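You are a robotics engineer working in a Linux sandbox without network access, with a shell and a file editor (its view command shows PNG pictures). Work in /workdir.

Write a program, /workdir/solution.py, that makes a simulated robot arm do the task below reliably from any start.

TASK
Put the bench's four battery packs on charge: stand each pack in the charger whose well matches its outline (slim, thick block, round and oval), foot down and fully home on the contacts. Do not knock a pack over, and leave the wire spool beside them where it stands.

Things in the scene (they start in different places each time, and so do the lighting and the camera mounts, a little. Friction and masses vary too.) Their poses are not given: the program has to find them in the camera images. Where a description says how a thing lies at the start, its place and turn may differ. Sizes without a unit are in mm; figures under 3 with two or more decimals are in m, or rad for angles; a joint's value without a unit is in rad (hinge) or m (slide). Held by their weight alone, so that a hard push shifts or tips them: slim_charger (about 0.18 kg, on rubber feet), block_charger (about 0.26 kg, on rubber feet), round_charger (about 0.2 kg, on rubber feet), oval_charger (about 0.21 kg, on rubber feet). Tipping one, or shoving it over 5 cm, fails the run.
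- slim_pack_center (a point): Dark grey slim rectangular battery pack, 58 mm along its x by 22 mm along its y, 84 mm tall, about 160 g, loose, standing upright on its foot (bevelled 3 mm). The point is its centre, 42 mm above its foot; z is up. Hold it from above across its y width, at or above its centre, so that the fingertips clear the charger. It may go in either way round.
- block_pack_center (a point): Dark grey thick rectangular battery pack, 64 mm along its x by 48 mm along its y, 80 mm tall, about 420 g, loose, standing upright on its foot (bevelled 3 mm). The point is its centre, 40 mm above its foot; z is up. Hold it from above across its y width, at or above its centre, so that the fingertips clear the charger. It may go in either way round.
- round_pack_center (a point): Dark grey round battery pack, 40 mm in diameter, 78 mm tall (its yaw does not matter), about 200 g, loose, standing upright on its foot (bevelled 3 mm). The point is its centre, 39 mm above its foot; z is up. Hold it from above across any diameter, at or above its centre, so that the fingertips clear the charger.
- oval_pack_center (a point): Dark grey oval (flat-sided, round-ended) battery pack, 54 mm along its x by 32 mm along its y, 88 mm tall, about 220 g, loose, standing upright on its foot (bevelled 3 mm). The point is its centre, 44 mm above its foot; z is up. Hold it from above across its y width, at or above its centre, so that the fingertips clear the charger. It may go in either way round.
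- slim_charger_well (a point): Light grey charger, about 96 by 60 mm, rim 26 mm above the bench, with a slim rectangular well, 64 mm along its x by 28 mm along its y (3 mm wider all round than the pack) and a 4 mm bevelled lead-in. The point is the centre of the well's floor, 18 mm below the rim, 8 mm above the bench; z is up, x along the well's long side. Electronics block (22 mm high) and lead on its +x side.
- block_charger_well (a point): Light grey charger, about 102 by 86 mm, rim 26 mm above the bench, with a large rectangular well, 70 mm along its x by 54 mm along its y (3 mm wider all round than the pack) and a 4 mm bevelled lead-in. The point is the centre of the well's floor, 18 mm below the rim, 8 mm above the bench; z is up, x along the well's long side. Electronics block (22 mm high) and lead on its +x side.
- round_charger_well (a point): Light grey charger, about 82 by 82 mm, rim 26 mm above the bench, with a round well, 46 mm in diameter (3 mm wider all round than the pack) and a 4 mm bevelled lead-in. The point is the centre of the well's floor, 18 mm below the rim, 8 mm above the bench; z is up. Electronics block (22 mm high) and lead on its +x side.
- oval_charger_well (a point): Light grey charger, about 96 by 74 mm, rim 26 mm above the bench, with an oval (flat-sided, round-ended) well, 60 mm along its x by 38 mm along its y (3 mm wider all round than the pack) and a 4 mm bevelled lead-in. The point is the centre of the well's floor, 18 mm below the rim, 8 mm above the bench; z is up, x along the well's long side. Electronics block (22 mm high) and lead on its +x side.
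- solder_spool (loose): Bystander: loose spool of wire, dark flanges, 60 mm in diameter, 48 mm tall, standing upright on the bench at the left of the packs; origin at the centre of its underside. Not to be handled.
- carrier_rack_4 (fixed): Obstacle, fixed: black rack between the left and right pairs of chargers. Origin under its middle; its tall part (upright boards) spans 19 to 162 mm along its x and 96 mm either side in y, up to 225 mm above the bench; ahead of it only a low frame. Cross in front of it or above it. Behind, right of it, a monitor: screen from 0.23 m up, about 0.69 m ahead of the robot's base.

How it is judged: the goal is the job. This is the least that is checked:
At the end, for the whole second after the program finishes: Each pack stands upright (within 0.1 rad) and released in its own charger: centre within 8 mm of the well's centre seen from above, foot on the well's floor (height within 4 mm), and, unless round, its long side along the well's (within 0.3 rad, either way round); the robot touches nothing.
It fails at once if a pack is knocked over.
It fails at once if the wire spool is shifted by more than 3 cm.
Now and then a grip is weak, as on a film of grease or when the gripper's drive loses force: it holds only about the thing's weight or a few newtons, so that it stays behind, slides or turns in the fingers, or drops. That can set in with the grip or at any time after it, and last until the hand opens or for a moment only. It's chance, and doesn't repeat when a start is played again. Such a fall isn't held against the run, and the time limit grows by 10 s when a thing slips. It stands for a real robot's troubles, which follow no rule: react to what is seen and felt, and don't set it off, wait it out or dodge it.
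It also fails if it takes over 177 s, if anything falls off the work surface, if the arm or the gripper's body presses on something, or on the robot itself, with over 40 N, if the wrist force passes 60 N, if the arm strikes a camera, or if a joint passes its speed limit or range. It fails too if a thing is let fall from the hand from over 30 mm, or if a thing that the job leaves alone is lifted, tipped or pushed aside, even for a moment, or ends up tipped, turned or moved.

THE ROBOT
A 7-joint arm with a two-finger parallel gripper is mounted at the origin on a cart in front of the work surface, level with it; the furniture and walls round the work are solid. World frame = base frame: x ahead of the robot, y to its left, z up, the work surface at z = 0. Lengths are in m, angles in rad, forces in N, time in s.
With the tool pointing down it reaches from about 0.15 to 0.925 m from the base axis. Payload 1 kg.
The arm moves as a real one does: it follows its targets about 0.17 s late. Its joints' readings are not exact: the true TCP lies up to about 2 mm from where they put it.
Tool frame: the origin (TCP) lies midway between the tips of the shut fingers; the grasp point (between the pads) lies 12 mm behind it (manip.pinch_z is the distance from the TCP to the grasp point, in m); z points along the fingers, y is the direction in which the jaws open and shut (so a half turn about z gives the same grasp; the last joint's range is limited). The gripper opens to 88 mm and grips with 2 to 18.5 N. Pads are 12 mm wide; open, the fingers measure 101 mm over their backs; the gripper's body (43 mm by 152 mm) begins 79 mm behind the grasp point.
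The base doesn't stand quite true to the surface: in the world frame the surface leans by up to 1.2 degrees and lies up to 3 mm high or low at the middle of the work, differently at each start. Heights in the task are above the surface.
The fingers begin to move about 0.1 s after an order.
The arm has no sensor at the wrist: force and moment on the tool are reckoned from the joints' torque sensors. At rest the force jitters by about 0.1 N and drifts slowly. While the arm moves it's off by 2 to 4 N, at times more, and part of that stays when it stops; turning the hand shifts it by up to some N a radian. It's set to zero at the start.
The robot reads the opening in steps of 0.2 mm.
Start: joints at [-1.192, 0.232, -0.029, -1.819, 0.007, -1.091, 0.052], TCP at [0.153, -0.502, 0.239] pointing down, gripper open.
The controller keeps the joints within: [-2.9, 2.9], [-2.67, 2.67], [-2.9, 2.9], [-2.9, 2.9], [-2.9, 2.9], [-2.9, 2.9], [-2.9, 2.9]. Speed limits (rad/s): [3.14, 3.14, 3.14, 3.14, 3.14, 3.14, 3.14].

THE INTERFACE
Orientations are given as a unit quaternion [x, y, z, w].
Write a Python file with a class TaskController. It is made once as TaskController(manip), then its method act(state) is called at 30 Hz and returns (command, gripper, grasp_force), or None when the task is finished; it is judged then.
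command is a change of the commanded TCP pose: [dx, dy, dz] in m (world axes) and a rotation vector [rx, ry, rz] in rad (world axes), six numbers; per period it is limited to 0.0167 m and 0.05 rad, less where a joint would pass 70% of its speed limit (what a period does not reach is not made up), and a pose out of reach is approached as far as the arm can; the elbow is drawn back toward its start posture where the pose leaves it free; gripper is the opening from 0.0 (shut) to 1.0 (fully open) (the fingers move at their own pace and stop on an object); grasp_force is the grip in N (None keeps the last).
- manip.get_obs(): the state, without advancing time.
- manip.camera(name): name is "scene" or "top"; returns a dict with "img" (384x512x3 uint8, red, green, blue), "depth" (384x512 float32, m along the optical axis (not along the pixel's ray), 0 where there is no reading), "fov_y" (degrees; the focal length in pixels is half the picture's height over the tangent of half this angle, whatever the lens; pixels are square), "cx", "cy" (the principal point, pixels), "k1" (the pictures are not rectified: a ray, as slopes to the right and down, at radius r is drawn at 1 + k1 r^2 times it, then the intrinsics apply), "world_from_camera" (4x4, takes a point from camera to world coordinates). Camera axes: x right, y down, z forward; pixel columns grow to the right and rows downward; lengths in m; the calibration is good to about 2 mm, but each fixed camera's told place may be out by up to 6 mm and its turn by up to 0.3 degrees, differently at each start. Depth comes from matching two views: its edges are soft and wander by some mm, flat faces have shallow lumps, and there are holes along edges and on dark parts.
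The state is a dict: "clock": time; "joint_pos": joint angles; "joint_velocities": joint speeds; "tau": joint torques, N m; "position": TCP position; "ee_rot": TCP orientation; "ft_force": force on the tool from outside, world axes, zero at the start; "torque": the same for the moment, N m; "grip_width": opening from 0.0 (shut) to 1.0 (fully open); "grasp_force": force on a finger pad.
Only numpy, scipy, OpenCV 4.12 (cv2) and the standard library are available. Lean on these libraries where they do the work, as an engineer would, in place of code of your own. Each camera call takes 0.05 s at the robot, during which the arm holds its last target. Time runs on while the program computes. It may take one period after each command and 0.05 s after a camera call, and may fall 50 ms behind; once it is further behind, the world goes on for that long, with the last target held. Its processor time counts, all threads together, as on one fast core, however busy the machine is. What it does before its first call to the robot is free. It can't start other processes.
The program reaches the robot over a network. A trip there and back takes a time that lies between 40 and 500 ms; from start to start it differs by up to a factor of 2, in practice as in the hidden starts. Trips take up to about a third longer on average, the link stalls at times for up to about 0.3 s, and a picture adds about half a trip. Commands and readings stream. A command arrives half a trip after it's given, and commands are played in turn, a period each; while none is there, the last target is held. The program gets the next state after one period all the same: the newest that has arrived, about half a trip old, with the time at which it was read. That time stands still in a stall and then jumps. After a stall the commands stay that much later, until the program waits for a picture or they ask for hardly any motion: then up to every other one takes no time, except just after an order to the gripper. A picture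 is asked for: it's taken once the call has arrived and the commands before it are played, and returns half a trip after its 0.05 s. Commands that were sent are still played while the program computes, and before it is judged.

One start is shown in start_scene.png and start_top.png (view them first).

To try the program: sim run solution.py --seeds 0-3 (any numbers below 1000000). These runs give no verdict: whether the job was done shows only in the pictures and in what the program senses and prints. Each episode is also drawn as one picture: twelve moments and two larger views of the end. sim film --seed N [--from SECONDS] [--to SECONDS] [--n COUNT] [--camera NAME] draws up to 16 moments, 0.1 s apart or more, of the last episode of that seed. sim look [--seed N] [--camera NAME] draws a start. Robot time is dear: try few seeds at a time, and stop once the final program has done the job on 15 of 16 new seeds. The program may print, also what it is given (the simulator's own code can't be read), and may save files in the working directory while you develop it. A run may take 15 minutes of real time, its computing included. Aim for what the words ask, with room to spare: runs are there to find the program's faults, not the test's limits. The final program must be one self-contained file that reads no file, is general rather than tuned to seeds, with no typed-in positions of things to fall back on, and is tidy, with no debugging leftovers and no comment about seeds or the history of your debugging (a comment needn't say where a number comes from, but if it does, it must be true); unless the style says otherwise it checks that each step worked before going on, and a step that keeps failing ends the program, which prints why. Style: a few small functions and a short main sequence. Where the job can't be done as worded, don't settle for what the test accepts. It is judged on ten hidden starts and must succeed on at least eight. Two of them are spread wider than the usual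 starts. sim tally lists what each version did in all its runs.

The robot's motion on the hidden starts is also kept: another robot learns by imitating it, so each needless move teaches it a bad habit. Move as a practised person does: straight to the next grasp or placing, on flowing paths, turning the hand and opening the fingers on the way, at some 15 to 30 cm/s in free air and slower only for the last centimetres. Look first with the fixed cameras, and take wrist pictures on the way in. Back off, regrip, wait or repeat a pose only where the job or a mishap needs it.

View /workdir/start_scene.png

View /workdir/start_top.png

```bash
cd /workdir; ls -la; sim --help; sim run --help; python3 -V; nproc
```

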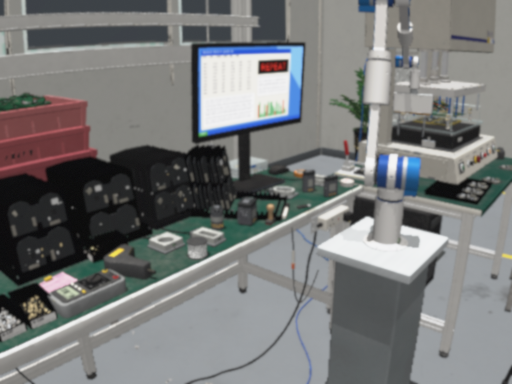

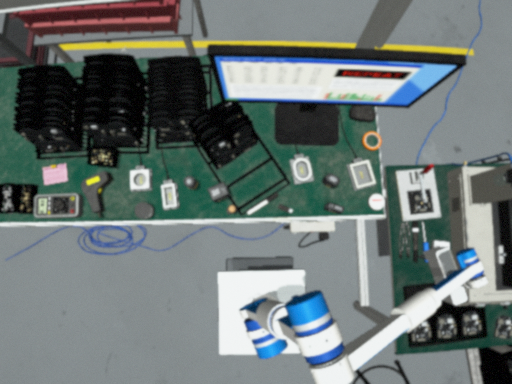

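```text
total 548
drwxr-xr-x  3 agent agent   4096 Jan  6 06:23 .
drwxr-xr-x 23 root  root    4096 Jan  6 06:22 ..
drwxr-xr-x  2 agent agent   4096 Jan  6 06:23 pics
-rw-r--r--  1 agent agent 228027 Jan  1  1970 start_scene.png
-rw-r--r--  1 agent agent 316980 Jan  1  1970 start_top.png
usage: sim [-h] {run,look,film,tally} ...

positional arguments:
  {run,look,film,tally}

options:
  -h, --help            show this help message and exit
usage: sim run [-h] [--seeds SEEDS] [--film] program

positional arguments:
  program

options:
  -h, --help     show this help message and exit
  --seeds SEEDS
  --film
Python 3.13.15
4
```

```bash
cd /workdir; mkdir -p data; cat > dump.py <<'E'
import pickle, time, numpy as np, os
class TaskController:
    def __init__(s, manip):
        s.m=manip
        print([a for a in dir(manip) if not a.startswith('_')], manip.pinch_z)
        d={'obs':manip.get_obs()}
        for k in range(3):
            for n in('top','scene'):
                d[n,k]=manip.camera(n); print(n, manip.get_obs()['clock'])
        print(d['obs'])
        for n in('top','scene'): print({k:v for k,v in d[n,0].items() if k not in('img','depth')})
        i=len(os.listdir('/workdir/data'))
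        pickle.dump(d,open(f'/workdir/data/d{i}.pkl','wb'))
    def act(s,st): return None
E
sim run dump.py --seeds 0; sim look --help; sim film --help; ls data pics
```

```text
seed 0: ran (3.32 s)
  peaks (forces smoothed over 0.04 s; joint_speed as a share of its limit): {'wrist_N': 0.01, 'joint_speed': 0.0}
  printed:
    ['MotionError', 'camera', 'get_obs', 'pinch_z'] 0.0115
    top 0.2333
    scene 0.5917
    top 0.9333
    scene 1.25
    top 1.575
    scene 1.9333
    {'clock': 0.0, 'joint_pos': array([-1.19249707,  0.23151096, -0.02862793, -1.81943996,  0.0075964 ,
           -1.09105396,  0.05210319]), 'joint_velocities': array([-0.001646  , -0.0008543 , -0.00100666, -0.00048182,  0.00062774,
            0.00374546,  0.00082223]), 'tau': array([-6.95564677e-02, -1.30369217e+01, -3.65425844e-01,  6.66212059e+00,
           -2.26669795e-01,  3.90211092e-02,  1.11199747e-02]), 'position': array([ 0.15260168, -0.50224418,  0.23847651]), 'ee_rot': array([ 8.03296556e-01, -5.95579224e-01, -8.19407930e-05, -1.56385662e-04]), 'ft_force': array([0., 0., 0.]), 'torque': array([-0.00247151, -0.00159866, -0.00371754]), 'grasp_force': 0.0, 'grip_width': 0.9991375397185656}
    {'fov_y': 54.984962386716106, 'cx': 249.17284795216466, 'cy': 183.13904804862977, 'k1': -0.10754841745657209, 'world_from_camera': array([[ 2.61373428e-03, -9.87522813e-01,  1.57454319e-01,
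             2.77792384e-01],
           [-9.99956932e-01, -1.17885018e-03,  9.20571929e-03,
             3.86921803e-02],
           [-8.90524276e-03, -1.57471599e-01, -9.87483363e-01,
             1.35951183e+00],
           [ 0.00000000e+00,  0.00000000e+00,  0.00000000e+00,
             1.00000000e+00]])}
    {'fov_y': 44.97134454502892, 'cx': 259.1276101447127, 'cy': 192.05488467926645, 'k1': -0.19108315301890963, 'world_from_camera': array([[-0.78201422, -0.18522397,  0.59510153, -0.52714081],
           [-0.62246071,  0.28046335, -0.73067296,  1.21740285],
           [-0.03156602, -0.94182397, -0.33462097,  0.60167384],
           [ 0.        ,  0.        ,  0.        ,  1.        ]])}
1 run
usage: sim look [-h] [--seed SEED] [--camera CAMERA]

options:
  -h, --help       show this help message and exit
  --seed SEED
  --camera CAMERA
usage: sim film [-h] [--seed SEED] [--from START] [--to STOP] [--n N]
                [--camera CAMERA]

options:
  -h, --help       show this help message and exit
  --seed SEED
  --from START
  --to STOP
  --n N
  --camera CAMERA
data:
d0.pkl

pics:
```

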